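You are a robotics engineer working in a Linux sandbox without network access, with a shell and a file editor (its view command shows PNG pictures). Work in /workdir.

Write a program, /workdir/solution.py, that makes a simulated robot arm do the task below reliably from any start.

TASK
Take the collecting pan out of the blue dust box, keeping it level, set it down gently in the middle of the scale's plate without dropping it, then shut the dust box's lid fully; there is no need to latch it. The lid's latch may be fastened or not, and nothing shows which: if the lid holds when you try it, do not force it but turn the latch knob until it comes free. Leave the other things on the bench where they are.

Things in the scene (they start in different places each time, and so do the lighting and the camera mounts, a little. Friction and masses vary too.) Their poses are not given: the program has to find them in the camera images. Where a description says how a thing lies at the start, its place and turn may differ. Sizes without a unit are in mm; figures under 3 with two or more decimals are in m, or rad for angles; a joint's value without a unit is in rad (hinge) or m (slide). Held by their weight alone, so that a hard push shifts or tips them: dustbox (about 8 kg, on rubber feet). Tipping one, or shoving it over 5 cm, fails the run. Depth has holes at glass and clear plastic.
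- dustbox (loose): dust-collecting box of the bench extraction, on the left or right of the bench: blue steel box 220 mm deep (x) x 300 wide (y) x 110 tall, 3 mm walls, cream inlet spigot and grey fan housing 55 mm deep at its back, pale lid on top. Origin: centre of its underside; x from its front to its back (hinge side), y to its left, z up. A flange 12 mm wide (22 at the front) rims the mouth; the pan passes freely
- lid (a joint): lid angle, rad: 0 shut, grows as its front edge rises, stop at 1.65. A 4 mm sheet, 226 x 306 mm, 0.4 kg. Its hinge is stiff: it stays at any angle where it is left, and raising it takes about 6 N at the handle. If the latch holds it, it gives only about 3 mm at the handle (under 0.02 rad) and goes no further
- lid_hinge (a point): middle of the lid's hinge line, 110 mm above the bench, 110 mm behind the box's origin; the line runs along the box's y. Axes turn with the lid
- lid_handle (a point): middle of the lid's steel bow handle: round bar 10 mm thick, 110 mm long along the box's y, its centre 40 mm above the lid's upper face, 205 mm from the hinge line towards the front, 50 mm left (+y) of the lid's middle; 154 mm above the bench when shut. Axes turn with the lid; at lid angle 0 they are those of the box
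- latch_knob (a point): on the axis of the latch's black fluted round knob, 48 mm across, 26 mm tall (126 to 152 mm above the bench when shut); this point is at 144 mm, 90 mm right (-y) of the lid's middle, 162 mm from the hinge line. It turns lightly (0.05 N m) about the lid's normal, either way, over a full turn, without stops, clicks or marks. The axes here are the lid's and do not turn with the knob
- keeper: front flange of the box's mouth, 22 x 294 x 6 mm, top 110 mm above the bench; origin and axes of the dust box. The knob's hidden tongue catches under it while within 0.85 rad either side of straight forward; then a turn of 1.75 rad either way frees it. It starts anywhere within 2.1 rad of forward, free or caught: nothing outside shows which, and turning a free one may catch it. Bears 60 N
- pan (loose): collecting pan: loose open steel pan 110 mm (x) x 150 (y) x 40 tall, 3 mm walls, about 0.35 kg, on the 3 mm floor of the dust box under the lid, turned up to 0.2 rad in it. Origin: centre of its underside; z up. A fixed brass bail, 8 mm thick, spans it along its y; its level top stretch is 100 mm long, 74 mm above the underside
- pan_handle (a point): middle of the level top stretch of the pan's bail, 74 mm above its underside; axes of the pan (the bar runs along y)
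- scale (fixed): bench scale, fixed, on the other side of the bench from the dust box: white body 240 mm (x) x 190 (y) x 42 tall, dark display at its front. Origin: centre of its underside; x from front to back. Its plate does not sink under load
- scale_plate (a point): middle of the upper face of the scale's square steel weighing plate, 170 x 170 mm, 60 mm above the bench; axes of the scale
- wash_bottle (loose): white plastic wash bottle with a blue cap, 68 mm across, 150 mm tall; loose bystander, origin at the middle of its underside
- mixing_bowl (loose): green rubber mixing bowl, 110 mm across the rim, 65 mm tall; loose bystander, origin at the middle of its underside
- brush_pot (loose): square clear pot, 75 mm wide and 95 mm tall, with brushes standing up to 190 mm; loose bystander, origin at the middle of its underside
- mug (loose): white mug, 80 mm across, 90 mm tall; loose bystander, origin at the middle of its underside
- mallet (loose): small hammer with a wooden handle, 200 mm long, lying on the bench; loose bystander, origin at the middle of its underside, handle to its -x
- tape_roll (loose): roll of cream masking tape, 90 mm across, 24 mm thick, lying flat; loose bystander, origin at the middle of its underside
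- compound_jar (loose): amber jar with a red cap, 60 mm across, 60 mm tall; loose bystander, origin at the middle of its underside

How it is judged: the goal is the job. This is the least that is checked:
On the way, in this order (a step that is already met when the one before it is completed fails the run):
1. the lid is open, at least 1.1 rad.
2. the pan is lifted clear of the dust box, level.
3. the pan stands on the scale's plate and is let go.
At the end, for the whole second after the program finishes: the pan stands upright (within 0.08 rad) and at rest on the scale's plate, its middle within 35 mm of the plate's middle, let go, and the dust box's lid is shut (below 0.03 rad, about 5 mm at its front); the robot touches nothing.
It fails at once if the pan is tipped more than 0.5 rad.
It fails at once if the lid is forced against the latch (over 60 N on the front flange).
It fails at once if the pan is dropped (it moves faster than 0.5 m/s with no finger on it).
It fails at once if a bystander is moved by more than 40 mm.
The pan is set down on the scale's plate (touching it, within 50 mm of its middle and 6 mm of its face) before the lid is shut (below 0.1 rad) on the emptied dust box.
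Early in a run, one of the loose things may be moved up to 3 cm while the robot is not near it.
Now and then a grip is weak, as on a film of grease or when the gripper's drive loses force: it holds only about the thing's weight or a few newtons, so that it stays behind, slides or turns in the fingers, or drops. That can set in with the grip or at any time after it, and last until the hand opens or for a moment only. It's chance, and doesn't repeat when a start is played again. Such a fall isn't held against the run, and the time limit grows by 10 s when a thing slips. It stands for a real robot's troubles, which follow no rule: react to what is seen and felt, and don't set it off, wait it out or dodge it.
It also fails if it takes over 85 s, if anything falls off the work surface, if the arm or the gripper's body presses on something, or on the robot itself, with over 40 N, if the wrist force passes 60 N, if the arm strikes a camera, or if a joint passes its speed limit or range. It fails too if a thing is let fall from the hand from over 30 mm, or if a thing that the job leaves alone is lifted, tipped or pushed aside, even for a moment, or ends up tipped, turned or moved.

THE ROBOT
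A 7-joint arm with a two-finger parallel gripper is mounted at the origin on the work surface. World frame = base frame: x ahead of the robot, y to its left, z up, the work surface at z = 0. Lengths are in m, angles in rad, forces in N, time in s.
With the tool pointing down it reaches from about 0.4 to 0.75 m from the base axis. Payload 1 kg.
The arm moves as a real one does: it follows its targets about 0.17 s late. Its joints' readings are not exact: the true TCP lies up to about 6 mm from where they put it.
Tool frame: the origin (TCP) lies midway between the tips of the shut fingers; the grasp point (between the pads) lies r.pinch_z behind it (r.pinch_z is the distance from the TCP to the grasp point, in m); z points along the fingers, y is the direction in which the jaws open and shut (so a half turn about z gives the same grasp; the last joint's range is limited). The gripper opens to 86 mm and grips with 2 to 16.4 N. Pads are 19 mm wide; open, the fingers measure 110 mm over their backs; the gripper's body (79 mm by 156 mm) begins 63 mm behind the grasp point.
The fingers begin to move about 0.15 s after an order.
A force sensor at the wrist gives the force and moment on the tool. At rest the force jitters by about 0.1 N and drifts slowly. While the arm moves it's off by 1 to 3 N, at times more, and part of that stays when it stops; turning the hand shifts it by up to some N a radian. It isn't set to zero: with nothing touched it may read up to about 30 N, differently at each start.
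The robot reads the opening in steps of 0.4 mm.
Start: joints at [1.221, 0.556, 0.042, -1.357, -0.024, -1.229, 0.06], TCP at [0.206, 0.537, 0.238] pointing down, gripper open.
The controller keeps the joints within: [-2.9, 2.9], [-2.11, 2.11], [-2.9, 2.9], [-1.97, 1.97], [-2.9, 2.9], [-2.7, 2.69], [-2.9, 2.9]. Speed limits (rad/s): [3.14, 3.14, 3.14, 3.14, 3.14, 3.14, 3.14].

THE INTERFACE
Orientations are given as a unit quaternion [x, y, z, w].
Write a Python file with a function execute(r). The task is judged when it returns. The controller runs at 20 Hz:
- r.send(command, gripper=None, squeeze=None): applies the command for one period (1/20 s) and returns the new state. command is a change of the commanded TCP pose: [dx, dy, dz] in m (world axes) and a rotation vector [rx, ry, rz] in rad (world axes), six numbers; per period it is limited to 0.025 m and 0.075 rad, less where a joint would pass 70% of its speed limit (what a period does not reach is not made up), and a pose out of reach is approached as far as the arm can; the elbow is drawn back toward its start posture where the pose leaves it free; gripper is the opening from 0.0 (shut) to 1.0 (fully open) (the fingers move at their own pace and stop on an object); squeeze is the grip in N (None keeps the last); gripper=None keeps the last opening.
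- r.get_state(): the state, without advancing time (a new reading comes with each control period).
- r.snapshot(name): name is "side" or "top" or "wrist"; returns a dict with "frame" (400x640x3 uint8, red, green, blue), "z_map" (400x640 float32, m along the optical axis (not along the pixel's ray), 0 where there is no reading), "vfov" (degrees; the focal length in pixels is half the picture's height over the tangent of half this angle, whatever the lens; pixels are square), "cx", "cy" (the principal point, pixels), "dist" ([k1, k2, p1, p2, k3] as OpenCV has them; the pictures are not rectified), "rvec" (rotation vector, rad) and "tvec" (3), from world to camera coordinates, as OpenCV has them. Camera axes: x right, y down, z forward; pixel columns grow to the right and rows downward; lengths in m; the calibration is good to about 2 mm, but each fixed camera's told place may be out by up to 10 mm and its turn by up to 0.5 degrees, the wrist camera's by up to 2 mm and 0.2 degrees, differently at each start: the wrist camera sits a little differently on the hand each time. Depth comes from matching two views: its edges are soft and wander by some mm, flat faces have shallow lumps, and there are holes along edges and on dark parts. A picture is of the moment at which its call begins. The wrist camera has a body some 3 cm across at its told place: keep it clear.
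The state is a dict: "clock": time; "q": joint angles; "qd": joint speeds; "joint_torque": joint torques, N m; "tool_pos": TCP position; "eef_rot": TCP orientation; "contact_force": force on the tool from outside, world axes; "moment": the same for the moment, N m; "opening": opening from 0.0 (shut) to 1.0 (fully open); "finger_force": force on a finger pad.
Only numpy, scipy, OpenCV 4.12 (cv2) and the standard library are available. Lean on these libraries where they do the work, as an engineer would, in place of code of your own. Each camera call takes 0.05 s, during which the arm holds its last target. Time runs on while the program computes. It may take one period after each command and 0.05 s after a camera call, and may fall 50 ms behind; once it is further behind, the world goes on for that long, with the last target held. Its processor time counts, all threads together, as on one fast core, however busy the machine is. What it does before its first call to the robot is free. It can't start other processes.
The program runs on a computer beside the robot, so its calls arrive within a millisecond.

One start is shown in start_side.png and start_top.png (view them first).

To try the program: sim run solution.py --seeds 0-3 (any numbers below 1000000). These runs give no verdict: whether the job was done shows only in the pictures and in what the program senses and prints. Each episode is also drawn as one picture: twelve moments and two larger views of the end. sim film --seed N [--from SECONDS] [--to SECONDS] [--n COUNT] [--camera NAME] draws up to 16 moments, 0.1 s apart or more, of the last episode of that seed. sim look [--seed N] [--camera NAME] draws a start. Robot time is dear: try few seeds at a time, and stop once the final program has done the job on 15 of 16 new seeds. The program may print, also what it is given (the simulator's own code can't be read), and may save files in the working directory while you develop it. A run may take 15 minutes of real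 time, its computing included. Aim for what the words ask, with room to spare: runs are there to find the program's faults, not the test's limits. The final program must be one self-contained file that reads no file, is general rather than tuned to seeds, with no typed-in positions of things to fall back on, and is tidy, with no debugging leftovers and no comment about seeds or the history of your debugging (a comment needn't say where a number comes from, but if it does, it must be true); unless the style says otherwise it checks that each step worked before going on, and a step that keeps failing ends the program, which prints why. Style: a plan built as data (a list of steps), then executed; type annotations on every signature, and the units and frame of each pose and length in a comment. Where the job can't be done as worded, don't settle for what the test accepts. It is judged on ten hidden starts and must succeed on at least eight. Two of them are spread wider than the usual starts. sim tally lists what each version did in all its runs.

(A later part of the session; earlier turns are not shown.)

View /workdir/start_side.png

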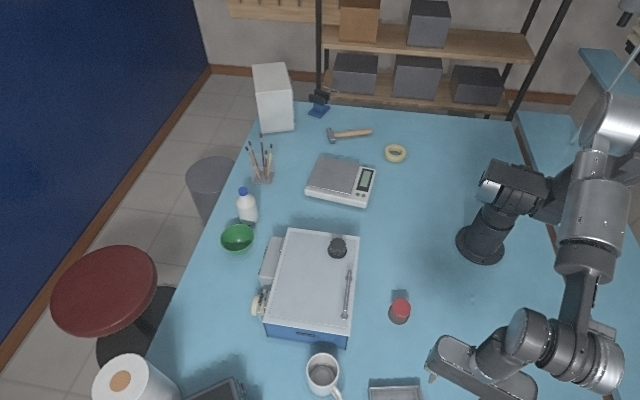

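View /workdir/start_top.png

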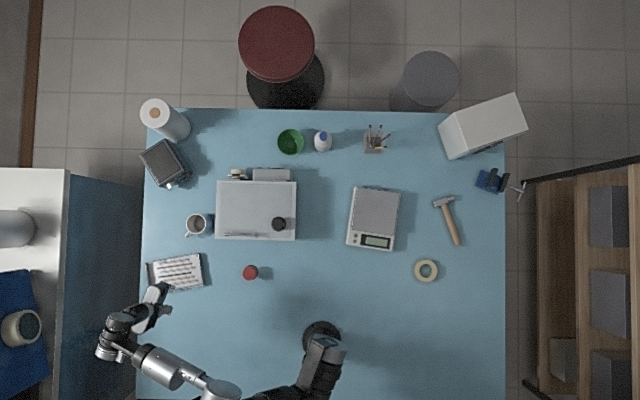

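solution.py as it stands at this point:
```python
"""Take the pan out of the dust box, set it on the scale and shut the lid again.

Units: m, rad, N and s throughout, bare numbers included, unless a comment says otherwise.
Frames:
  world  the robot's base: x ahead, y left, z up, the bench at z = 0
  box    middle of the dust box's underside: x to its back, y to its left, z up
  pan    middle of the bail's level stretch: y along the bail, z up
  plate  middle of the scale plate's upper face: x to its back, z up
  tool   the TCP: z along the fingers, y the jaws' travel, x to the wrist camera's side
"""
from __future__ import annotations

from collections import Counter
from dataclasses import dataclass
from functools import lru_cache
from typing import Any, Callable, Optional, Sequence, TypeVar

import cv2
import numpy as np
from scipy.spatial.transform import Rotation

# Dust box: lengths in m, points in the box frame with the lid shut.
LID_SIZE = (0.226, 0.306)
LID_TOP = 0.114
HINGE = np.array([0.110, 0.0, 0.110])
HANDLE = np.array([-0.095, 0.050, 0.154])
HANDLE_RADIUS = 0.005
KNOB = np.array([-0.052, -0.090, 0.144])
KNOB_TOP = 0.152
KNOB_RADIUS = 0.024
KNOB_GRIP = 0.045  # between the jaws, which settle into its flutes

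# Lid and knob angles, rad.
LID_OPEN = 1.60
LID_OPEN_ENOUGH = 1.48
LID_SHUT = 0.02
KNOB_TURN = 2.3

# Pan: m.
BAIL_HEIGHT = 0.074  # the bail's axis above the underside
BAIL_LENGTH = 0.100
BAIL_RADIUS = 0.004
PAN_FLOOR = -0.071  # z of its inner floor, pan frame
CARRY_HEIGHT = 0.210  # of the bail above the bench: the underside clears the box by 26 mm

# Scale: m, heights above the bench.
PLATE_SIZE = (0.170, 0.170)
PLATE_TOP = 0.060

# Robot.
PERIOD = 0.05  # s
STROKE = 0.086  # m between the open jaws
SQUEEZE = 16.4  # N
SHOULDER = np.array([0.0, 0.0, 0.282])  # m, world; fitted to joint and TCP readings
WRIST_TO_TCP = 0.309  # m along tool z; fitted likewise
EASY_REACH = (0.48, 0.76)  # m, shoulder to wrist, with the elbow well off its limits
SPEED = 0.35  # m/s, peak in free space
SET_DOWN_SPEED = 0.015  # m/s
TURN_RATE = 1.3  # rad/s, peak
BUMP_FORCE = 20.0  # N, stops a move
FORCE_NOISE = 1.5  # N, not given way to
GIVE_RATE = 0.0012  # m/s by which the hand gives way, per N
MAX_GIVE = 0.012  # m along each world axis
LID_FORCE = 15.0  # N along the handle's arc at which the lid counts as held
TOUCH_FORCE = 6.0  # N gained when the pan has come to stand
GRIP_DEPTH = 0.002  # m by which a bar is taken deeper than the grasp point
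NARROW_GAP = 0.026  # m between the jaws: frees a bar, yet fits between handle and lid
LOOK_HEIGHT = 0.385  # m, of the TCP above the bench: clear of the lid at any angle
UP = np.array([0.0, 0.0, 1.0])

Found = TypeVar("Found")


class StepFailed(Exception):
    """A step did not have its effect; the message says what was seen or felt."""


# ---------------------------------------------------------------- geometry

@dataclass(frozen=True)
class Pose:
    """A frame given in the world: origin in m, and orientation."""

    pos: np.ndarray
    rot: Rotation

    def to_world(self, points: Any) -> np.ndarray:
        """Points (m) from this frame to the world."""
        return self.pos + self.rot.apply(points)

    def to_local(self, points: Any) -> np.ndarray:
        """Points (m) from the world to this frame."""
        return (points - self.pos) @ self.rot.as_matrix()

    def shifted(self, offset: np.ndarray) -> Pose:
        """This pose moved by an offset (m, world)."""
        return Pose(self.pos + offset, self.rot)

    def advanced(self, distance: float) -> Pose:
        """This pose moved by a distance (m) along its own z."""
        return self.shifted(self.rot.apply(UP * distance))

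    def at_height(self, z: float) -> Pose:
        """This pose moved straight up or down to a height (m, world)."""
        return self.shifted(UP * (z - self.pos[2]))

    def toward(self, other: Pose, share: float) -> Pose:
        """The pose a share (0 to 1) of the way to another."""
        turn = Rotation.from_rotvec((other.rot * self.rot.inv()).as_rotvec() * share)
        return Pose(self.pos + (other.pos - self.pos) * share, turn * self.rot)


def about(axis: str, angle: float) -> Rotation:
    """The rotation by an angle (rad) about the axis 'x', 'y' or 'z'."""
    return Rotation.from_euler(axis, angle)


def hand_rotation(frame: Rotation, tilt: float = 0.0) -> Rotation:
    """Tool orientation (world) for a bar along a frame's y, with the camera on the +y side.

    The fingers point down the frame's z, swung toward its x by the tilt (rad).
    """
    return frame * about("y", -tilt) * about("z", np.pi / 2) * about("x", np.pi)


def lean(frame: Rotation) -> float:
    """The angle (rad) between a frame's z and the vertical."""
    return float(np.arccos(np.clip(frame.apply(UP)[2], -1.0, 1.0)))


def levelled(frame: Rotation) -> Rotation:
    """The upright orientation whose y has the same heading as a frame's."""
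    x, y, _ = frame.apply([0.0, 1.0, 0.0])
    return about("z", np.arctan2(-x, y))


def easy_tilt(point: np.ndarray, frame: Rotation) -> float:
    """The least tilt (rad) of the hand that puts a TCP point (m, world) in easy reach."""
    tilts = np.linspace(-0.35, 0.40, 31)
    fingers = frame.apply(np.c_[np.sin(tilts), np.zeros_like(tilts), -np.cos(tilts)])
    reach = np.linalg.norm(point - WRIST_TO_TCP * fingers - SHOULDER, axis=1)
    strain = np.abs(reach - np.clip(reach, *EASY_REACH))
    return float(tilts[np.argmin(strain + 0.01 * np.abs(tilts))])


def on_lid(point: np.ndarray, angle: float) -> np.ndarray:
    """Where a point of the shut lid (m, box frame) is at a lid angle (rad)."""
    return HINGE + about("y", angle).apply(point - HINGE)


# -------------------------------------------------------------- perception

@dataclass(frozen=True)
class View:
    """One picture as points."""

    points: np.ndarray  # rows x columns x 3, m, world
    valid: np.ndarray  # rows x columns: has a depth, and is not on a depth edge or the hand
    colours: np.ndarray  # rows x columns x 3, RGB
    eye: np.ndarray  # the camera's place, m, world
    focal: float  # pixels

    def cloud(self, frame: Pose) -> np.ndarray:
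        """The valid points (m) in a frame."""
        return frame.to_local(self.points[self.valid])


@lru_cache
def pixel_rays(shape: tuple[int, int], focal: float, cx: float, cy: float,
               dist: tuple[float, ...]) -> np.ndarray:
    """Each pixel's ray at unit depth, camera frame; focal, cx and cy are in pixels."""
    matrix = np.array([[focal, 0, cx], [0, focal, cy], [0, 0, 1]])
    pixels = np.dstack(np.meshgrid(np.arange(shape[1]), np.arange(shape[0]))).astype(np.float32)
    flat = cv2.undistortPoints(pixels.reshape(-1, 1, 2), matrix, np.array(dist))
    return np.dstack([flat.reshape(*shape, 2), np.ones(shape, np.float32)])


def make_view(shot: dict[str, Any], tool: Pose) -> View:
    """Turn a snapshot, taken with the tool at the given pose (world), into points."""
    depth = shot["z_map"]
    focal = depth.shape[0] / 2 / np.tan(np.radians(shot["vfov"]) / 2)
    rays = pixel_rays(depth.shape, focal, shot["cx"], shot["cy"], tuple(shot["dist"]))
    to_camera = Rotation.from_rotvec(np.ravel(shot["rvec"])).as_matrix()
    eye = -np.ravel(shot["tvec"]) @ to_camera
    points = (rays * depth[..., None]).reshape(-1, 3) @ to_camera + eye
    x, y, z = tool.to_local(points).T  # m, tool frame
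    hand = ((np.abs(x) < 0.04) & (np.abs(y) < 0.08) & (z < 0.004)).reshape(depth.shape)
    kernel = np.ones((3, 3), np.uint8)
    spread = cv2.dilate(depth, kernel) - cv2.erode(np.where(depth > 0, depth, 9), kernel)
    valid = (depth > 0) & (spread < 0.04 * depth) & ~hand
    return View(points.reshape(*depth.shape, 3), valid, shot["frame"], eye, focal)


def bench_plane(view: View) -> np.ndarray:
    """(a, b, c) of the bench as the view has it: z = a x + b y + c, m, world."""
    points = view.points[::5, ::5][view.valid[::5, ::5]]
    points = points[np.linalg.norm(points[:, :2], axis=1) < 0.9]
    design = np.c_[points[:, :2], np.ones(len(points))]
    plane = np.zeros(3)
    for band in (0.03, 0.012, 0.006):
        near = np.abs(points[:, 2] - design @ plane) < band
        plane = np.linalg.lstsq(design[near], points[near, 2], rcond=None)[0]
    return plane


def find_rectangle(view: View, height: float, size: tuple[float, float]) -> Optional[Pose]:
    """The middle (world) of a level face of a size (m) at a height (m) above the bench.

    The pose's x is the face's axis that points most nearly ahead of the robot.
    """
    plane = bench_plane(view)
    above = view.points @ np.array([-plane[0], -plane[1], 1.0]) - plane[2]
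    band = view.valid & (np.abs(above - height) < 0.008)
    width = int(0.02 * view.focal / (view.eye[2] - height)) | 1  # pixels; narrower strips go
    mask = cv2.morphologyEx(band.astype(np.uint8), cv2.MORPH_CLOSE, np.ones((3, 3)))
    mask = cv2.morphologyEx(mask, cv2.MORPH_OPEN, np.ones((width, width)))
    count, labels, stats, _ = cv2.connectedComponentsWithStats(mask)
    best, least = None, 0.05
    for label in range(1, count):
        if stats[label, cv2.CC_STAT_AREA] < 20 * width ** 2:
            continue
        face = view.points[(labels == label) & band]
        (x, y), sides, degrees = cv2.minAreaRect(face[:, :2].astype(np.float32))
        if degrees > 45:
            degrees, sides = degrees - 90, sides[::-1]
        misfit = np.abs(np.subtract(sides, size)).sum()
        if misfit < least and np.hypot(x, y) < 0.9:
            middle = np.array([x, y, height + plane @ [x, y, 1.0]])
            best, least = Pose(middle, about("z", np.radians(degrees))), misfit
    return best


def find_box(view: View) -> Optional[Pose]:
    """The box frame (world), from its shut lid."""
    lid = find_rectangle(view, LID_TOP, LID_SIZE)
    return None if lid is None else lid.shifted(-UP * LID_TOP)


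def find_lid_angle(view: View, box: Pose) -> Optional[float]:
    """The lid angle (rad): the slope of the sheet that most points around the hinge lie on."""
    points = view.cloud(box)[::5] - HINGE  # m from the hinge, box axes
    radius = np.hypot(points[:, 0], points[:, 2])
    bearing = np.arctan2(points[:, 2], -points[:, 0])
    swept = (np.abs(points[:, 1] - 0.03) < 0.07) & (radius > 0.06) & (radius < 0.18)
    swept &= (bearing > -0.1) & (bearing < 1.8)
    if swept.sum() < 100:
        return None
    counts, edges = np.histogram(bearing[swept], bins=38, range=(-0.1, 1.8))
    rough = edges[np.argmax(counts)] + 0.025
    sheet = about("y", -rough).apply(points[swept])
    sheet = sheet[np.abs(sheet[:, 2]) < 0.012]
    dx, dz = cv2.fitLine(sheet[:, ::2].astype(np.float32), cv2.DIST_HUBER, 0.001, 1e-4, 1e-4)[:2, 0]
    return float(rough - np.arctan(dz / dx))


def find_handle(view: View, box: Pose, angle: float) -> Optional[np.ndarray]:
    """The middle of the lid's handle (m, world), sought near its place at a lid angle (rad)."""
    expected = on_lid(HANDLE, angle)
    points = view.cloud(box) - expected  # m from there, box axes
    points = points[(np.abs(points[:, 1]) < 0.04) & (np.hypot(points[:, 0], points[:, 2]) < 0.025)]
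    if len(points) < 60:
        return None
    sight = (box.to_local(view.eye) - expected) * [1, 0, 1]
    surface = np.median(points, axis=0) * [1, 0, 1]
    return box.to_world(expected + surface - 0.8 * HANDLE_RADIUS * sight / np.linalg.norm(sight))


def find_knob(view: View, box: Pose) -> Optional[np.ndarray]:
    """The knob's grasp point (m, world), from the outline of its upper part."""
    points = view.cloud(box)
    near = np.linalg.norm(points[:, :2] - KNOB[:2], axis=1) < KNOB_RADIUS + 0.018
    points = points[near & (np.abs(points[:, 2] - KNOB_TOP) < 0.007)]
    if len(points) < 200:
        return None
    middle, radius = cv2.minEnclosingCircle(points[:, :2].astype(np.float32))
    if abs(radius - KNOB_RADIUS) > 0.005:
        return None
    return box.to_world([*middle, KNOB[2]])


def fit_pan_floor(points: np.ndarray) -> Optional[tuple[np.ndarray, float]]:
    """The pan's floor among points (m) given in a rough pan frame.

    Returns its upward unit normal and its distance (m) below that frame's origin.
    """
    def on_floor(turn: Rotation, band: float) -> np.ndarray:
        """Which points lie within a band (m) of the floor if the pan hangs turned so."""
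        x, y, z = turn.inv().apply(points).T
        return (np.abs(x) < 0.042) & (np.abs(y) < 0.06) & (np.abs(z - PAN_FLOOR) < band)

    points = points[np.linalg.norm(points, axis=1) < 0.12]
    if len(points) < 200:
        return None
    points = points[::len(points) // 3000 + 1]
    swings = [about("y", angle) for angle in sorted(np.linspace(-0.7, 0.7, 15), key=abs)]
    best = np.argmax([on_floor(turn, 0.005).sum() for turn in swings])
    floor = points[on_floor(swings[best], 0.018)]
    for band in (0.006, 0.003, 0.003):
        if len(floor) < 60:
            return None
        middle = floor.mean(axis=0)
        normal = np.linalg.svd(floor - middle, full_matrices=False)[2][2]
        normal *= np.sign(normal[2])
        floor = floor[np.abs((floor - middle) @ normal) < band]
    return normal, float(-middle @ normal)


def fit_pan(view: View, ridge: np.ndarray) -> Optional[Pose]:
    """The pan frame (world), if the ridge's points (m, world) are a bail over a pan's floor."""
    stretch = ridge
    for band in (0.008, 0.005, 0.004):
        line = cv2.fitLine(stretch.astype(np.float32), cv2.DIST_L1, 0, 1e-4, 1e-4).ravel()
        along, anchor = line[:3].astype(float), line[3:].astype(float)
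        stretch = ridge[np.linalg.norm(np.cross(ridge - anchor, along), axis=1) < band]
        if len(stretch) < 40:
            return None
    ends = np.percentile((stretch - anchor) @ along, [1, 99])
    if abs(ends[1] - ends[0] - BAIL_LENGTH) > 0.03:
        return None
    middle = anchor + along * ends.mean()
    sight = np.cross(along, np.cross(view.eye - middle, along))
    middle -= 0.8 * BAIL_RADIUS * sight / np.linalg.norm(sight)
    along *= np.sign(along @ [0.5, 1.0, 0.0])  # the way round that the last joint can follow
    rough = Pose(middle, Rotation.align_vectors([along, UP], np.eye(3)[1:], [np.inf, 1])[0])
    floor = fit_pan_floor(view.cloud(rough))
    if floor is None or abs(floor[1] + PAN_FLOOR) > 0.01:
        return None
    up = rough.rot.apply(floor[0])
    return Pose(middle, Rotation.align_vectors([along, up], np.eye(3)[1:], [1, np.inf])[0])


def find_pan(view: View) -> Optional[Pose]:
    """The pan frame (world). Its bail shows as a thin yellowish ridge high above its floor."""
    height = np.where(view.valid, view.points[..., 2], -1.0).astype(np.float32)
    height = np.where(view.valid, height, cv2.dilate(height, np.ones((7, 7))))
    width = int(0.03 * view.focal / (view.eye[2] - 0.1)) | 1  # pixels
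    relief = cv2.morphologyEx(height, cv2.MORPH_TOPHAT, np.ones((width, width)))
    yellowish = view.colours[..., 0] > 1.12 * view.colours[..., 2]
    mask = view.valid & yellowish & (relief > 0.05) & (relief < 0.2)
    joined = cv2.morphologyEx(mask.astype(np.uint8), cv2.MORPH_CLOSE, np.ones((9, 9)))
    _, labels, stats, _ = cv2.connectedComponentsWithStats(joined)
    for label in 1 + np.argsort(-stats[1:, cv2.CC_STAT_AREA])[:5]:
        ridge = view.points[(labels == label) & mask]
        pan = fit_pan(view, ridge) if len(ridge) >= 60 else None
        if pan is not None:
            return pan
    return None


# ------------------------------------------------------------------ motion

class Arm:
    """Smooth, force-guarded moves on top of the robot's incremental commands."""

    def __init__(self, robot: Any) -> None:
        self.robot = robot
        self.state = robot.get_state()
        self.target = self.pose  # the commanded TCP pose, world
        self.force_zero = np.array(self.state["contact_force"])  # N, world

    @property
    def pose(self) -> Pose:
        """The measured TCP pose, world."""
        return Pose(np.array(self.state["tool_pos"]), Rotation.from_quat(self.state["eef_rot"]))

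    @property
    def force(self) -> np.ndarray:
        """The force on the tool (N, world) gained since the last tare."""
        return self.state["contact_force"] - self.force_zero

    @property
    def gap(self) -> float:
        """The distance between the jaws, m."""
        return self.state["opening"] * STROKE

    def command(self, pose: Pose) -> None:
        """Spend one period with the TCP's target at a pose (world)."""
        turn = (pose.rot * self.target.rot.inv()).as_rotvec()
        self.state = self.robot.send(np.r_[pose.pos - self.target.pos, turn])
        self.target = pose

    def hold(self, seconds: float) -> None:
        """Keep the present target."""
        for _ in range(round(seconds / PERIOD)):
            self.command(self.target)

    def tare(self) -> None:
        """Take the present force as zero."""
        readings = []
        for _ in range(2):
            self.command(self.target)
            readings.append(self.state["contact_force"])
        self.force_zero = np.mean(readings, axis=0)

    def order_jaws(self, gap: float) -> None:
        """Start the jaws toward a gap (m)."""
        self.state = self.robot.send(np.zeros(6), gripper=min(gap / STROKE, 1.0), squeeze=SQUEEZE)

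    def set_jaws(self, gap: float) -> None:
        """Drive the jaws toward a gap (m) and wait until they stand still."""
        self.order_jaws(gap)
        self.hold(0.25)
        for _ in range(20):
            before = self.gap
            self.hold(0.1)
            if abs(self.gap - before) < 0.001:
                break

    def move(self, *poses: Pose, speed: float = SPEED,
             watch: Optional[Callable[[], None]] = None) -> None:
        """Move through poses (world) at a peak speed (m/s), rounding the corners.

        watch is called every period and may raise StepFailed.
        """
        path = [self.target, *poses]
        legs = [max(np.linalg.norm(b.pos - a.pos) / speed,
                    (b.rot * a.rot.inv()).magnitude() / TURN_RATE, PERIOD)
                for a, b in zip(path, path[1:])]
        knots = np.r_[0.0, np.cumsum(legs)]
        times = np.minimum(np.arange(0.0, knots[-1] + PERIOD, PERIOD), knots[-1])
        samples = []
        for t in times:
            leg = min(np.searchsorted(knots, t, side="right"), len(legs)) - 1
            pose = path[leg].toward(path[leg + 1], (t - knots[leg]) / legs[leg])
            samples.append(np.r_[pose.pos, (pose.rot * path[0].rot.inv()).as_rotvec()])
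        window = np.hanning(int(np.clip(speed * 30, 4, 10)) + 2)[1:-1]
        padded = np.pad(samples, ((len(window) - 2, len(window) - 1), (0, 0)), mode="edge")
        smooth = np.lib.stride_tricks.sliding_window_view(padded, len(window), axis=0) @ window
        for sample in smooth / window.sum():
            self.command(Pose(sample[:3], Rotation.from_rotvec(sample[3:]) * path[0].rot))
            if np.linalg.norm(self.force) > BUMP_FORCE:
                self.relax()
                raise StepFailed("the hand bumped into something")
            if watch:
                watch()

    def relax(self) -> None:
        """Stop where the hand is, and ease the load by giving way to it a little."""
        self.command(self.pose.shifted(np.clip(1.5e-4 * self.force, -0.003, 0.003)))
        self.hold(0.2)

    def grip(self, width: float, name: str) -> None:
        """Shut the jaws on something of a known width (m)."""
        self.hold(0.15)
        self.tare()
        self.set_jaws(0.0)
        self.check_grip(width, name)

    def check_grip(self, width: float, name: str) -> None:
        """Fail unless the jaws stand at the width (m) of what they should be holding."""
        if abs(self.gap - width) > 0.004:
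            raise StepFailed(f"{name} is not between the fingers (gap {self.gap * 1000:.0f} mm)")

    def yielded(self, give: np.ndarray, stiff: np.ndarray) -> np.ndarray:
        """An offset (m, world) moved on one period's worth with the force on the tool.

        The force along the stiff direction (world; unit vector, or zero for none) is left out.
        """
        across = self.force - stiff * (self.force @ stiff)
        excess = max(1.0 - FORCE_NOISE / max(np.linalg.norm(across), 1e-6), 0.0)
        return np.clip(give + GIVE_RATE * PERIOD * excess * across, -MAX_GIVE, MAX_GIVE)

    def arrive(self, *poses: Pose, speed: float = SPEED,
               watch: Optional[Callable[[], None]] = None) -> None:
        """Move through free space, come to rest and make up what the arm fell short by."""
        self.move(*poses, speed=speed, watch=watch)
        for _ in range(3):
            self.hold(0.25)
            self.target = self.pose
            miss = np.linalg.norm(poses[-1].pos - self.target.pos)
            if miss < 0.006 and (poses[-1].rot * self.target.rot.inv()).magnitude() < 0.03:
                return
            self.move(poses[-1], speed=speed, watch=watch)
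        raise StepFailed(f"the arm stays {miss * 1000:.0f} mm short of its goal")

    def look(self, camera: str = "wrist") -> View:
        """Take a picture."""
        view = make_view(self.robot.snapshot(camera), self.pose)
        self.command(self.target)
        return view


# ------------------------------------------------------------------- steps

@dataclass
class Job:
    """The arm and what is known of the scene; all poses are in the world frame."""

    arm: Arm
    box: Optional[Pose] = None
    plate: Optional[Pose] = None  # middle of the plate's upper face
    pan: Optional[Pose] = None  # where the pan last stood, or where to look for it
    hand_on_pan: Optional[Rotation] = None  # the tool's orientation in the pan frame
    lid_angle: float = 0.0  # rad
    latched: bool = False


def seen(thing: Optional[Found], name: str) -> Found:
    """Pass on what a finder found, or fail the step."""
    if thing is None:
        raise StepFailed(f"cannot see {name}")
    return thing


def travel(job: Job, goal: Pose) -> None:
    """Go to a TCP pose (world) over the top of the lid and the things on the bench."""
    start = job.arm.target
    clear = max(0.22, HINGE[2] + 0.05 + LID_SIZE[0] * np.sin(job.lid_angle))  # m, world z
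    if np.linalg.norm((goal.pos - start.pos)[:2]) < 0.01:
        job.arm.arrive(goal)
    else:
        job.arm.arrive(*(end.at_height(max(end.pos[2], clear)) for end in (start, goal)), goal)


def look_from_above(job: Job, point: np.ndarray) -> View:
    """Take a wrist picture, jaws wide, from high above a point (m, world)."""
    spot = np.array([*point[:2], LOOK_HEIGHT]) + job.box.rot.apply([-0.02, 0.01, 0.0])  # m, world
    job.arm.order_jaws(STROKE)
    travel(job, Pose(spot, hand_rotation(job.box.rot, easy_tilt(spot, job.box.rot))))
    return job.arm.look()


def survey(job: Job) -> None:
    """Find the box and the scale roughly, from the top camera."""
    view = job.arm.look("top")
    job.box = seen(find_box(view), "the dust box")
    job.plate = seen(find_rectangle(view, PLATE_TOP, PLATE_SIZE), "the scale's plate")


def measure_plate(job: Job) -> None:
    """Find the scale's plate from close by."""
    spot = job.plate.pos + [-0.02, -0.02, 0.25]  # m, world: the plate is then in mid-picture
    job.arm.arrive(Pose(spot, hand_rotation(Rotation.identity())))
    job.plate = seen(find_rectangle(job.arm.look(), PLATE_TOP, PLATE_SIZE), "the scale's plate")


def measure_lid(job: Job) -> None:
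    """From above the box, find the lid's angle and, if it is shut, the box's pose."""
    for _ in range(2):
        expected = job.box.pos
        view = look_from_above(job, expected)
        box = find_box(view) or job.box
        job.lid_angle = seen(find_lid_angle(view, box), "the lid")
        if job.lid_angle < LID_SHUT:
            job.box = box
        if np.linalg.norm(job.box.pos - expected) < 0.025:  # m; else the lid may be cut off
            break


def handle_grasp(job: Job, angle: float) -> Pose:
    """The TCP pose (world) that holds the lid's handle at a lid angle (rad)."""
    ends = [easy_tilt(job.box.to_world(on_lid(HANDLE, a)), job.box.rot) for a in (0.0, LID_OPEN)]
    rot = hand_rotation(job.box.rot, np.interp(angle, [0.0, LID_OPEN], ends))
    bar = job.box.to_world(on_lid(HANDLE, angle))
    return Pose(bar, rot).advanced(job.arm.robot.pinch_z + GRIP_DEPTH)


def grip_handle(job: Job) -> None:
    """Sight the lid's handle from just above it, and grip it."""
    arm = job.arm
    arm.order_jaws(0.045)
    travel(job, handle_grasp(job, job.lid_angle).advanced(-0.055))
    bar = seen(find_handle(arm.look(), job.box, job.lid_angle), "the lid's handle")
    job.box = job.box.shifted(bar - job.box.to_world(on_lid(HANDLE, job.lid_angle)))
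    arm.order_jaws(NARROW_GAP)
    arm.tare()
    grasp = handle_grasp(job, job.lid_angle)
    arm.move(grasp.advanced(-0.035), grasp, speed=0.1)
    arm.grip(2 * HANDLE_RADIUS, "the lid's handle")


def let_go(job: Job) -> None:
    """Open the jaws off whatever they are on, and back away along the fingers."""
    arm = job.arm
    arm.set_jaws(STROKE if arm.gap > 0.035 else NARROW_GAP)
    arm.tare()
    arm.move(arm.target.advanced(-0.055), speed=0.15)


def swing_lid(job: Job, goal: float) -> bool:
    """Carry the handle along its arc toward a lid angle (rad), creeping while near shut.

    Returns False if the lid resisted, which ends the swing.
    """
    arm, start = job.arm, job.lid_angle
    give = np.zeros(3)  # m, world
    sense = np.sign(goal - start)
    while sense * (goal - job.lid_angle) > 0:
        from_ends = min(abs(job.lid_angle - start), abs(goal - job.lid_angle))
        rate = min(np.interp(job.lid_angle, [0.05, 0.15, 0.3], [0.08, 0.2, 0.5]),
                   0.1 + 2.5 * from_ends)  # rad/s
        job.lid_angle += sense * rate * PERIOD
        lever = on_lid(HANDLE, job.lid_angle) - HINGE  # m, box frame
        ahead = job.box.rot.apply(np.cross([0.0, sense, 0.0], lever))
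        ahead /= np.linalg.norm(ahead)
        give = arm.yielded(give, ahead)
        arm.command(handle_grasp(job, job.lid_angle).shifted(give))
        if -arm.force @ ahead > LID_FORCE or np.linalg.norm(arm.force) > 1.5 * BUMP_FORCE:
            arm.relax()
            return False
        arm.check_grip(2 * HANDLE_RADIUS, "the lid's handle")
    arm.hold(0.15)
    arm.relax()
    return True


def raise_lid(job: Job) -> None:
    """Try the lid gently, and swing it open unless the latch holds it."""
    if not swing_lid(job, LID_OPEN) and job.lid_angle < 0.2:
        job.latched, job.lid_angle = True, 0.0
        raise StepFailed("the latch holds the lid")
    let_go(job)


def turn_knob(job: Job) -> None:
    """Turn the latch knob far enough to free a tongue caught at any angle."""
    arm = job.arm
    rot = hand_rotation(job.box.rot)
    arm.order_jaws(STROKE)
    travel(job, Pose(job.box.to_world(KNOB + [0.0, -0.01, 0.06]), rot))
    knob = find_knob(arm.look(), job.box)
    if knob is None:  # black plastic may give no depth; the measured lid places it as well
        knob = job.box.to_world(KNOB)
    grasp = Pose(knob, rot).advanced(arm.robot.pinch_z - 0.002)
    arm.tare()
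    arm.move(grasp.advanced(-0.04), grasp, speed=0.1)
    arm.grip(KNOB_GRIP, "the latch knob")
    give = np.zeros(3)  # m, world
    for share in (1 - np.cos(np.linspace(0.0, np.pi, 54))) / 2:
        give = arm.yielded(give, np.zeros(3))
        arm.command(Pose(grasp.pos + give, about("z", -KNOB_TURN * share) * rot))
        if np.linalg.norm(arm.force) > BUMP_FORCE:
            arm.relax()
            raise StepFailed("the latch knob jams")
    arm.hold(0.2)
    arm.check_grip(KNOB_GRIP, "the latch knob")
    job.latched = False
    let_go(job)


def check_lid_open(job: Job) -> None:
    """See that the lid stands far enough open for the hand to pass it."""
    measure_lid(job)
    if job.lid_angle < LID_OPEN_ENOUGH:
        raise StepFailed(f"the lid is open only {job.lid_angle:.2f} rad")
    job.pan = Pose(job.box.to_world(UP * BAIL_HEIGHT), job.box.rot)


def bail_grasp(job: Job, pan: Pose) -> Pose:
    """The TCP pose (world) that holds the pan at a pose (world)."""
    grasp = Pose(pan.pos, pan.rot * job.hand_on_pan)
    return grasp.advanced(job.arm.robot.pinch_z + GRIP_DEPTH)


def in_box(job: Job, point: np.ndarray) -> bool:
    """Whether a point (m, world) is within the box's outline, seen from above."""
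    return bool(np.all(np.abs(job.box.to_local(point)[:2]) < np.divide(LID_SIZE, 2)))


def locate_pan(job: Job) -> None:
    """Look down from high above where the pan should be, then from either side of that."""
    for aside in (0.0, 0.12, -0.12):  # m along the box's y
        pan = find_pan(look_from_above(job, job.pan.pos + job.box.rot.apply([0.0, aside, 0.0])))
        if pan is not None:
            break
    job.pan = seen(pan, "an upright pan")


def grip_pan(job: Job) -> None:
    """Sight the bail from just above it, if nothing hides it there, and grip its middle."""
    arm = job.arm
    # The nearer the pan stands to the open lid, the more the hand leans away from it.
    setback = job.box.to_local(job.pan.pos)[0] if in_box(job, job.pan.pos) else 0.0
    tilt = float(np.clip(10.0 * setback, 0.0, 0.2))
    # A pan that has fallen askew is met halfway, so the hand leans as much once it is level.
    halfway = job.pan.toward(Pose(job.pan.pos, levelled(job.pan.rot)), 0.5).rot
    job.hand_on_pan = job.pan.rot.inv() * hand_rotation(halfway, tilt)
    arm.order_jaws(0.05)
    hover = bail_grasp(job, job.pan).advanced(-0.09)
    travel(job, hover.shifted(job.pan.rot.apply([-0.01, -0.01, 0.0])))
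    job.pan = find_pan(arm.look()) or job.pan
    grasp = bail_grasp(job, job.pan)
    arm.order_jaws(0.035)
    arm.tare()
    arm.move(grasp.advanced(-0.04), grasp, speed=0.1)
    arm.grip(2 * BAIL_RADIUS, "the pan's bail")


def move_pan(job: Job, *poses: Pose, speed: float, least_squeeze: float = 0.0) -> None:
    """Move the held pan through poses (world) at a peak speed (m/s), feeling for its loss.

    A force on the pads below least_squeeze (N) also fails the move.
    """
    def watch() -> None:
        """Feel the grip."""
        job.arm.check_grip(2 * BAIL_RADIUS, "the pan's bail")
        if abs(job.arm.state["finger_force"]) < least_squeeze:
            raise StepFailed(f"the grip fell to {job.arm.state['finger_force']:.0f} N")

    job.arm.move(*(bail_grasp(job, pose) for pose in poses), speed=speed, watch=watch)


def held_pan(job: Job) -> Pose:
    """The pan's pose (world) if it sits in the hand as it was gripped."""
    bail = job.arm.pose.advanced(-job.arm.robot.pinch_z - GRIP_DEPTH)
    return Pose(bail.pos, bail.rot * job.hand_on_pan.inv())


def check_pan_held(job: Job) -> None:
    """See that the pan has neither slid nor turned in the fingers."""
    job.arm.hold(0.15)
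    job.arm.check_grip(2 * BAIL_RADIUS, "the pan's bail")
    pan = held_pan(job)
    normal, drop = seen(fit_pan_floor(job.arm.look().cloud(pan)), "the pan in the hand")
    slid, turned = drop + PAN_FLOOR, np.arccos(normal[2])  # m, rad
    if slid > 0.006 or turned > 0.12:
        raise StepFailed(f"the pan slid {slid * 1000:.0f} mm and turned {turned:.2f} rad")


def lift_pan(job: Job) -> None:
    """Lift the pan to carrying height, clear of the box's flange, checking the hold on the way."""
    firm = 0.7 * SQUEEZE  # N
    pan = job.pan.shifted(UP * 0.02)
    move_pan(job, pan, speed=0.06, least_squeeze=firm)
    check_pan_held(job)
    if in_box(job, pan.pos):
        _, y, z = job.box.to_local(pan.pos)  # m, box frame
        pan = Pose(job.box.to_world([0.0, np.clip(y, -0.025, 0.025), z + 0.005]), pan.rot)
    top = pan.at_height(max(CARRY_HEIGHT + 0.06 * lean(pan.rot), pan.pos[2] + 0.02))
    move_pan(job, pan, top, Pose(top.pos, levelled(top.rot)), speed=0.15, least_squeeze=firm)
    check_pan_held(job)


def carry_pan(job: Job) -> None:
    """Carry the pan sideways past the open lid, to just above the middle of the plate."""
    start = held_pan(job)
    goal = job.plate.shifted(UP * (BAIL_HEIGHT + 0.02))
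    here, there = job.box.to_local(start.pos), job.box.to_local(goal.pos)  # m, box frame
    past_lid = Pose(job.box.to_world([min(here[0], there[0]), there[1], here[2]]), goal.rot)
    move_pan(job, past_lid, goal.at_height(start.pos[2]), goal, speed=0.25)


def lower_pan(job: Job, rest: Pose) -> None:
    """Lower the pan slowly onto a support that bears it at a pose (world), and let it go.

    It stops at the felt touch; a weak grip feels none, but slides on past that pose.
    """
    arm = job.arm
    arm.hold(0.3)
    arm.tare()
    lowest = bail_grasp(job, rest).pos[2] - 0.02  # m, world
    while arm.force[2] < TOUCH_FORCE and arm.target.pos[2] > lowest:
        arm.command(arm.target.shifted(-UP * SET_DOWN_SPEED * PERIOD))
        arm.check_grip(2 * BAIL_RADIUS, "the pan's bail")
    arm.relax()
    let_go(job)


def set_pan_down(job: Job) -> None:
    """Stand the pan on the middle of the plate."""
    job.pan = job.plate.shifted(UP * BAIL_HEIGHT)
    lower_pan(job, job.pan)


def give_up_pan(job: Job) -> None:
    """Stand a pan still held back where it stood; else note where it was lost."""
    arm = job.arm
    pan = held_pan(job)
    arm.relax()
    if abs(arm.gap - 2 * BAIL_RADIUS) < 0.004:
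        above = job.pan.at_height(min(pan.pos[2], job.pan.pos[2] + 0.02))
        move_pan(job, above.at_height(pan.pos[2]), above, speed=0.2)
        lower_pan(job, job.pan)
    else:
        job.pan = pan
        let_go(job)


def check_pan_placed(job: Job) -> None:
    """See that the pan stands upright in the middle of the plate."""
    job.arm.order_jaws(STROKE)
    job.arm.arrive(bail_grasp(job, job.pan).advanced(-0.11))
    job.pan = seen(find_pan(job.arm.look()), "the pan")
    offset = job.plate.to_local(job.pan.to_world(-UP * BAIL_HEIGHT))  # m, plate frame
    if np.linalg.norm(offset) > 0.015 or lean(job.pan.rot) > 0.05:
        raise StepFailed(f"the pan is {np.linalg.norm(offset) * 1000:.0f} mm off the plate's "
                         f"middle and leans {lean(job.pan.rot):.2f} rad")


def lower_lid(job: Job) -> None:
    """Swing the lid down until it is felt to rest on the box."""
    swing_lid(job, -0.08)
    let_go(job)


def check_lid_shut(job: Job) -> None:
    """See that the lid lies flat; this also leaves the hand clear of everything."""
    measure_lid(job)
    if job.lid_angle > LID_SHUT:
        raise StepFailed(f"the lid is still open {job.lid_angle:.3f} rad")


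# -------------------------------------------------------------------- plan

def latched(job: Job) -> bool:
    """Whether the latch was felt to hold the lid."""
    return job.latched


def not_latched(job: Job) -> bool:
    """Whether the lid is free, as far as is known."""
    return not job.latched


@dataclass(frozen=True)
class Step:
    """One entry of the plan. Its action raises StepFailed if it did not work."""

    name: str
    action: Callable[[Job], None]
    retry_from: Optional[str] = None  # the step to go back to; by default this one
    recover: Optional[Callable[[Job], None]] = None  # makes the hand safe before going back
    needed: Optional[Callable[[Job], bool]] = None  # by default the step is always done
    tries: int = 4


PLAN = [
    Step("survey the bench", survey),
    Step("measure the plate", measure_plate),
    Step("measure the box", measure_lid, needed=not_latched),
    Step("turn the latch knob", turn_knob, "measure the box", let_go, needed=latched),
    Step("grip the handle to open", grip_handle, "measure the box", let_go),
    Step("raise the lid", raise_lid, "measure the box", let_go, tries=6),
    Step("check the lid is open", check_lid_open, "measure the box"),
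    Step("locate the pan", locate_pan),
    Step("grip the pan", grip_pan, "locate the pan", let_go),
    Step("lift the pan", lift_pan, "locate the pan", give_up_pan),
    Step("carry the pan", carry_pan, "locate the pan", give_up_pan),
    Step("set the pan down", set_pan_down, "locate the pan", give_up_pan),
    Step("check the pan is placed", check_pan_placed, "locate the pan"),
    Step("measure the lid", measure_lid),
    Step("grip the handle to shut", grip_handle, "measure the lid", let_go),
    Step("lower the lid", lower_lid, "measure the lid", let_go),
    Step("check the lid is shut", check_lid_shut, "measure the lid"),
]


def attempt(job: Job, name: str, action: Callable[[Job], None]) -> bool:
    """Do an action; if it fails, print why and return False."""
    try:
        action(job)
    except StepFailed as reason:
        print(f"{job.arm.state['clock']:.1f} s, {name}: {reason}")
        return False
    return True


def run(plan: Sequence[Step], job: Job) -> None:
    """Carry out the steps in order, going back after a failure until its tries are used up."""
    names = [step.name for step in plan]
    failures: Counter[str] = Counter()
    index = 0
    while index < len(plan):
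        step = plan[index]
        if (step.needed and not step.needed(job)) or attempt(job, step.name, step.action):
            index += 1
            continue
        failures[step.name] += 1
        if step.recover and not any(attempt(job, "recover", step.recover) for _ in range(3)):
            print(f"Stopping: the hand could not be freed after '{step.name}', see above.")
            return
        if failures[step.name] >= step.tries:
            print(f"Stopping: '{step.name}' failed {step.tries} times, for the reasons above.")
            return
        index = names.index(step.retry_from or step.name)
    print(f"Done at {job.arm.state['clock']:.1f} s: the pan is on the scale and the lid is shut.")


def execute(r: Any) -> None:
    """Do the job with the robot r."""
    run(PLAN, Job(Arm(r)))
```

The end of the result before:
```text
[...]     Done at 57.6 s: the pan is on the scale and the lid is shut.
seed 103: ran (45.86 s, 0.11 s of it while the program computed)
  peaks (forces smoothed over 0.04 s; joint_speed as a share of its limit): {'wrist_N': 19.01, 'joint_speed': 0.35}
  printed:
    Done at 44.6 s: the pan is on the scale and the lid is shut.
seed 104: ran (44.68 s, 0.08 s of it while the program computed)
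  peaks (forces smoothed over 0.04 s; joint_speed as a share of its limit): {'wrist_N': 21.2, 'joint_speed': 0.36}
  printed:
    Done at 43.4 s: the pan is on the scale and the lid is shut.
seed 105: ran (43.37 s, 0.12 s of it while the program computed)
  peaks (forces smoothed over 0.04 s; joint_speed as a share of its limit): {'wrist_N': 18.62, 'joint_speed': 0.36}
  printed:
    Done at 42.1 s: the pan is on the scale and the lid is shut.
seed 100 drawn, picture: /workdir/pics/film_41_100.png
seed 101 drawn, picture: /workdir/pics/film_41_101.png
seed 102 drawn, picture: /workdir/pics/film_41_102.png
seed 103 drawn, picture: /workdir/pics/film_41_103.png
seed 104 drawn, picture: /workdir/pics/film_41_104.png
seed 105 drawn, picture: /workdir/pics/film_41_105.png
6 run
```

```bash
cd /workdir; python3 - <<'E'
s=open('solution.py').read()
def rep(a,b):
    global s
    assert a in s,a
    s=s.replace(a,b)
rep('''    def arrive(self, *poses: Pose, speed: float = SPEED,
               watch: Optional[Callable[[], None]] = None) -> None:
        """Move through free space, come to rest and make up what the arm fell short by."""
        self.move(*poses, speed=speed, watch=watch)''','''    def arrive(self, *poses: Pose) -> None:
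        """Move through free poses (world), come to rest and make up any shortfall."""
        self.move(*poses)''')
rep("self.move(poses[-1], speed=speed, watch=watch)","self.move(poses[-1])")
a=s.index('def check_pan_placed');b=s.index('def lower_lid')
s=s[:a]+'''def not_placed(job: Job) -> bool:
    """Whether the pan, as last known, is anything but upright in the middle of the plate."""
    underside = job.pan.to_world(-UP * BAIL_HEIGHT)  # m, world
    return bool(np.linalg.norm(underside - job.plate.pos) > 0.015 or lean(job.pan.rot) > 0.05)


def check_pan_placed(job: Job) -> None:
    """See that the pan stands upright in the middle of the plate."""
    job.arm.order_jaws(STROKE)
    job.arm.arrive(bail_grasp(job, job.pan).advanced(-0.11))
    job.pan = seen(find_pan(job.arm.look()), "the pan")
    if not_placed(job):
        raise StepFailed("the pan does not stand upright in the middle of the plate")


'''+s[b:]
for n in ('grip_pan, "locate the pan", let_go','lift_pan, "locate the pan", give_up_pan','carry_pan, "locate the pan", give_up_pan','set_pan_down, "locate the pan", give_up_pan'):
    rep(n+')',n+', needed=not_placed)')
open('solution.py','w').write(s)
E
awk 'length>100' solution.py; sim run solution.py --seeds 200-207 | grep -v drawn
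```

```text
seed 200: ran (42.92 s, 0.12 s of it while the program computed)
  peaks (forces smoothed over 0.04 s; joint_speed as a share of its limit): {'wrist_N': 20.57, 'joint_speed': 0.42}
  printed:
    Done at 41.6 s: the pan is on the scale and the lid is shut.
seed 201: ran (44.48 s, 0.13 s of it while the program computed)
  peaks (forces smoothed over 0.04 s; joint_speed as a share of its limit): {'wrist_N': 19.72, 'joint_speed': 0.37}
  printed:
    Done at 43.2 s: the pan is on the scale and the lid is shut.
seed 202: ran (58.62 s, 0.12 s of it while the program computed)
  peaks (forces smoothed over 0.04 s; joint_speed as a share of its limit): {'wrist_N': 20.03, 'joint_speed': 0.39}
  printed:
    8.9 s, raise the lid: the latch holds the lid
    Done at 57.3 s: the pan is on the scale and the lid is shut.
seed 203: ran (43.7 s, 0.1 s of it while the program computed)
  peaks (forces smoothed over 0.04 s; joint_speed as a share of its limit): {'wrist_N': 19.52, 'joint_speed': 0.37}
  printed:
    Done at 42.4 s: the pan is on the scale and the lid is shut.
seed 204: ran (44.0 s)
  peaks (forces smoothed over 0.04 s; joint_speed as a share of its limit): {'wrist_N': 18.64, 'joint_speed': 0.4}
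  printed:
    Done at 42.7 s: the pan is on the scale and the lid is shut.
seed 205: ran (44.13 s, 0.07 s of it while the program computed)
  peaks (forces smoothed over 0.04 s; joint_speed as a share of its limit): {'wrist_N': 17.69, 'joint_speed': 0.37}
  printed:
    Done at 42.8 s: the pan is on the scale and the lid is shut.
seed 206: ran (44.66 s, 0.11 s of it while the program computed)
  peaks (forces smoothed over 0.04 s; joint_speed as a share of its limit): {'wrist_N': 19.29, 'joint_speed': 0.43}
  printed:
    Done at 43.4 s: the pan is on the scale and the lid is shut.
seed 207: ran (58.26 s, 0.06 s of it while the program computed)
  peaks (forces smoothed over 0.04 s; joint_speed as a share of its limit): {'wrist_N': 20.38, 'joint_speed': 0.39}
  printed:
    8.7 s, raise the lid: the latch holds the lid
    Done at 57.0 s: the pan is on the scale and the lid is shut.
8 run
```

```bash
cd /workdir; sim run solution.py --seeds 208-215 | grep -v drawn; python3 -c "
import cv2,glob,numpy as np
I=[]
for s in range(200,216):
    f=sorted(glob.glob(f'pics/film_*_{s}.png'))[-1];im=cv2.imread(f)[675:,600:];im=cv2.resize(im[100:350,80:520],(440,250));cv2.putText(im,str(s),(5,240),0,.7,(0,255,255),2);I.append(im)
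cv2.imwrite('m.png',np.vstack([np.hstack(I[i:i+4]) for i in range(0,16,4)]))"; sim tally; ls pics | grep _207
```

View /workdir/m.png

```text
seed 208: ran (51.49 s, 0.09 s of it while the program computed)
  peaks (forces smoothed over 0.04 s; joint_speed as a share of its limit): {'wrist_N': 17.99, 'joint_speed': 0.37}
  printed:
    20.6 s, lift the pan: the pan's bail is not between the fingers (gap 1 mm)
    Done at 50.2 s: the pan is on the scale and the lid is shut.
seed 209: ran (44.83 s, 0.12 s of it while the program computed)
  peaks (forces smoothed over 0.04 s; joint_speed as a share of its limit): {'wrist_N': 19.47, 'joint_speed': 0.42}
  printed:
    Done at 43.5 s: the pan is on the scale and the lid is shut.
seed 210: ran (45.01 s, 0.26 s of it while the program computed)
  peaks (forces smoothed over 0.04 s; joint_speed as a share of its limit): {'wrist_N': 19.23, 'joint_speed': 0.42}
  printed:
    Done at 43.7 s: the pan is on the scale and the lid is shut.
seed 211: ran (59.05 s, 0.35 s of it while the program computed)
  peaks (forces smoothed over 0.04 s; joint_speed as a share of its limit): {'wrist_N': 20.65, 'joint_speed': 0.39}
  printed:
    9.1 s, raise the lid: the latch holds the lid
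    Done at 57.8 s: the pan is on the scale and the lid is shut.
seed 212: ran (59.55 s)
  peaks (forces smoothed over 0.04 s; joint_speed as a share of its limit): {'wrist_N': 19.45, 'joint_speed': 0.38}
  printed:
    9.8 s, raise the lid: the latch holds the lid
    Done at 58.2 s: the pan is on the scale and the lid is shut.
seed 213: ran (57.85 s, 0.05 s of it while the program computed)
  peaks (forces smoothed over 0.04 s; joint_speed as a share of its limit): {'wrist_N': 19.9, 'joint_speed': 0.38}
  printed:
    9.2 s, raise the lid: the latch holds the lid
    Done at 56.5 s: the pan is on the scale and the lid is shut.
seed 214: ran (58.5 s)
  peaks (forces smoothed over 0.04 s; joint_speed as a share of its limit): {'wrist_N': 18.67, 'joint_speed': 0.39}
  printed:
    8.4 s, raise the lid: the latch holds the lid
    Done at 57.2 s: the pan is on the scale and the lid is shut.
seed 215: ran (58.66 s, 0.06 s of it while the program computed)
  peaks (forces smoothed over 0.04 s; joint_speed as a share of its limit): {'wrist_N': 19.8, 'joint_speed': 0.39}
  printed:
    8.8 s, raise the lid: the latch holds the lid
    Done at 57.4 s: the pan is on the scale and the lid is shut.
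8 run
versions 1-1: 1 runs
version 2, probe2.py: 16 runs, on seeds 0-15; peak wrist force 0 N, highest fall 0 mm, largest shift of a thing to be left alone 0 mm
version 3, dev.py: 2 runs, on seeds 0-1; peak wrist force 16 N, highest fall 0 mm, largest shift of a thing to be left alone 0 mm
version 4, dev.py: 4 runs, on seeds 2-5; peak wrist force 20 N, highest fall 0 mm, largest shift of a thing to be left alone 0 mm
version 5, dev.py: 6 runs, on seeds 3,6-10; peak wrist force 20 N, highest fall 0 mm, largest shift of a thing to be left alone 0 mm
version 6, dev.py: 1 runs, on seeds 11; peak wrist force 19 N, highest fall 25 mm, largest shift of a thing to be left alone 0 mm
version 7, dev.py: 1 runs, on seeds 12; peak wrist force 9 N, highest fall 18 mm, largest shift of a thing to be left alone 0 mm
version 8, dev.py: 1 runs, on seeds 13; peak wrist force 18 N, highest fall 50 mm, largest shift of a thing to be left alone 0 mm
version 9, probe3.py: 1 runs, on seeds 0; peak wrist force 2 N, highest fall 0 mm, largest shift of a thing to be left alone 0 mm
version 10, dev.py: 1 runs, on seeds 12; peak wrist force 19 N, highest fall 17 mm, largest shift of a thing to be left alone 0 mm
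version 11, dev.py: 1 runs, on seeds 10; peak wrist force 19 N, highest fall 88 mm, largest shift of a thing to be left alone 0 mm
version 12, solution.py: 6 runs, on seeds 100-105; peak wrist force 21 N, highest fall 0 mm, largest shift of a thing to be left alone 0 mm
version 13, solution.py as it stands: 16 runs, on seeds 200-215; peak wrist force 21 N, highest fall 0 mm, largest shift of a thing to be left alone 0 mm
film_49_207.png
```

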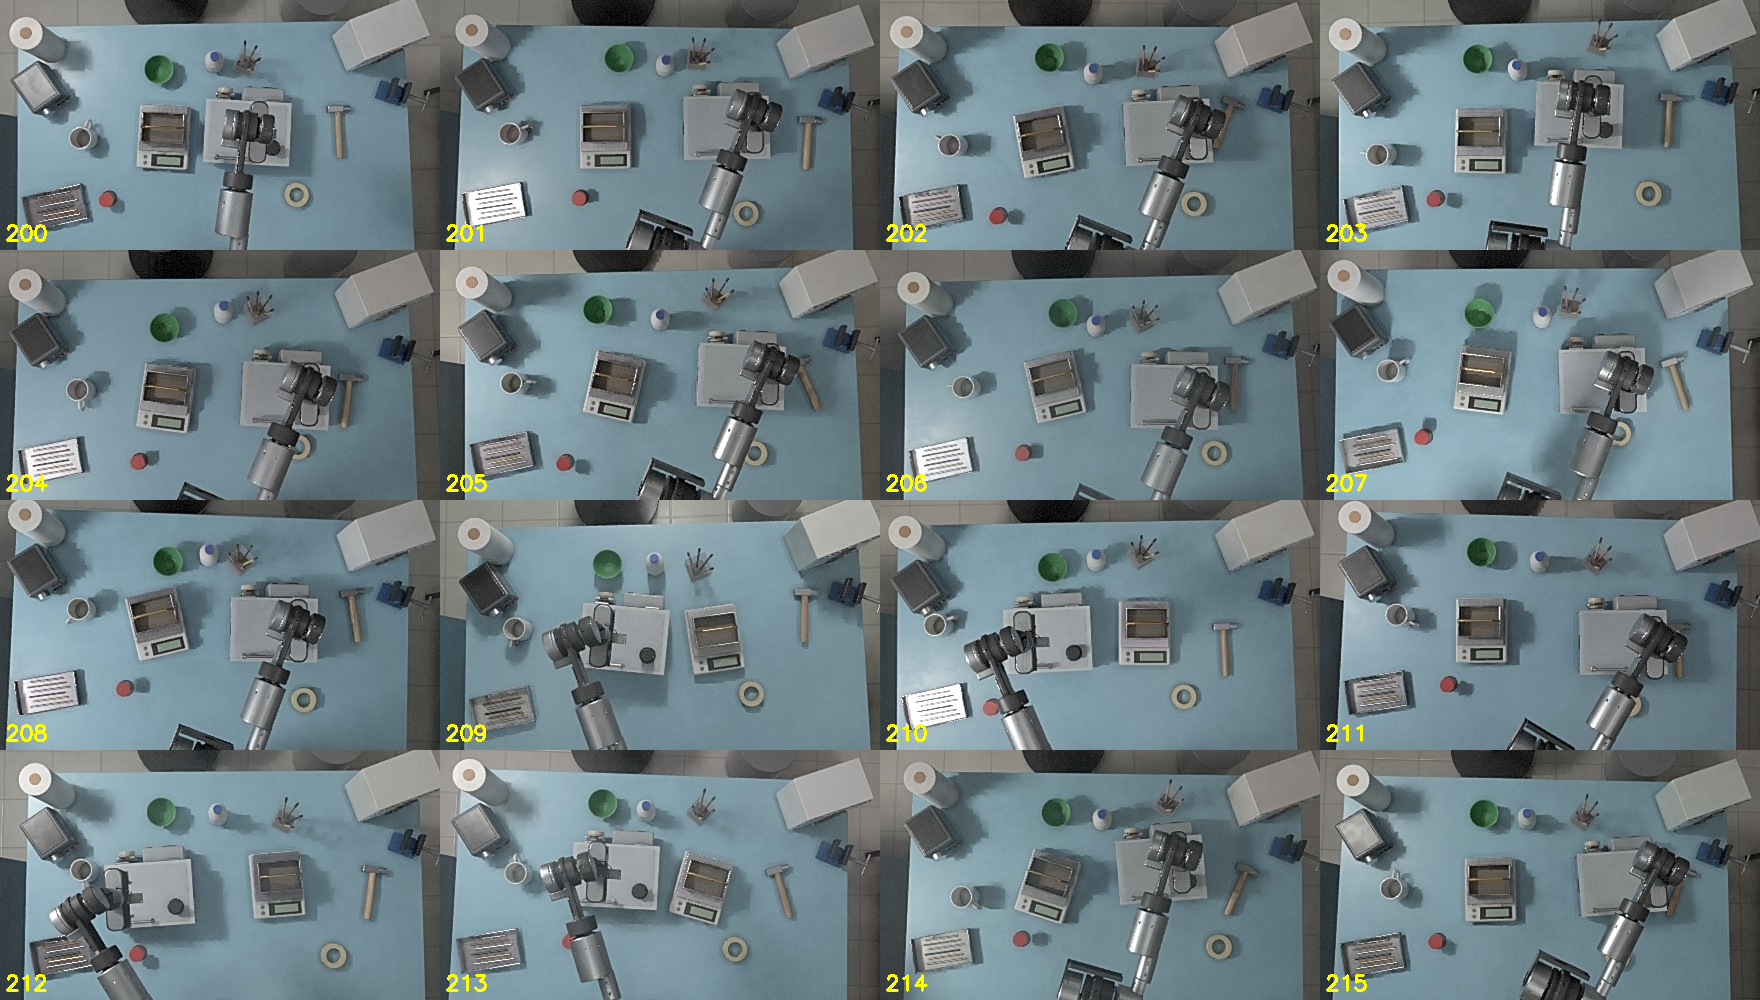

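```bash
cd /workdir; python3 - <<'E'
import ast,re
s=open('solution.py').read();t=ast.parse(s)
for n in ast.walk(t):
    if isinstance(n,ast.FunctionDef):
        if n.returns is None or any(a.annotation is None and a.arg!='self' for a in n.args.args): print('unannotated',n.name)
        if len(re.findall(r'\b'+n.name+r'\b',s))<2: print('used once',n.name)
for c in re.findall(r'^([A-Z_]+) =',s,re.M):
    if len(re.findall(r'\b'+c+r'\b',s))<2: print('unused',c)
print(len(s.splitlines()), re.findall(r'DEV|seed|open\(.data|pickle|lambda',s))
E
```

```text
used once execute
used once __init__
884 []
```

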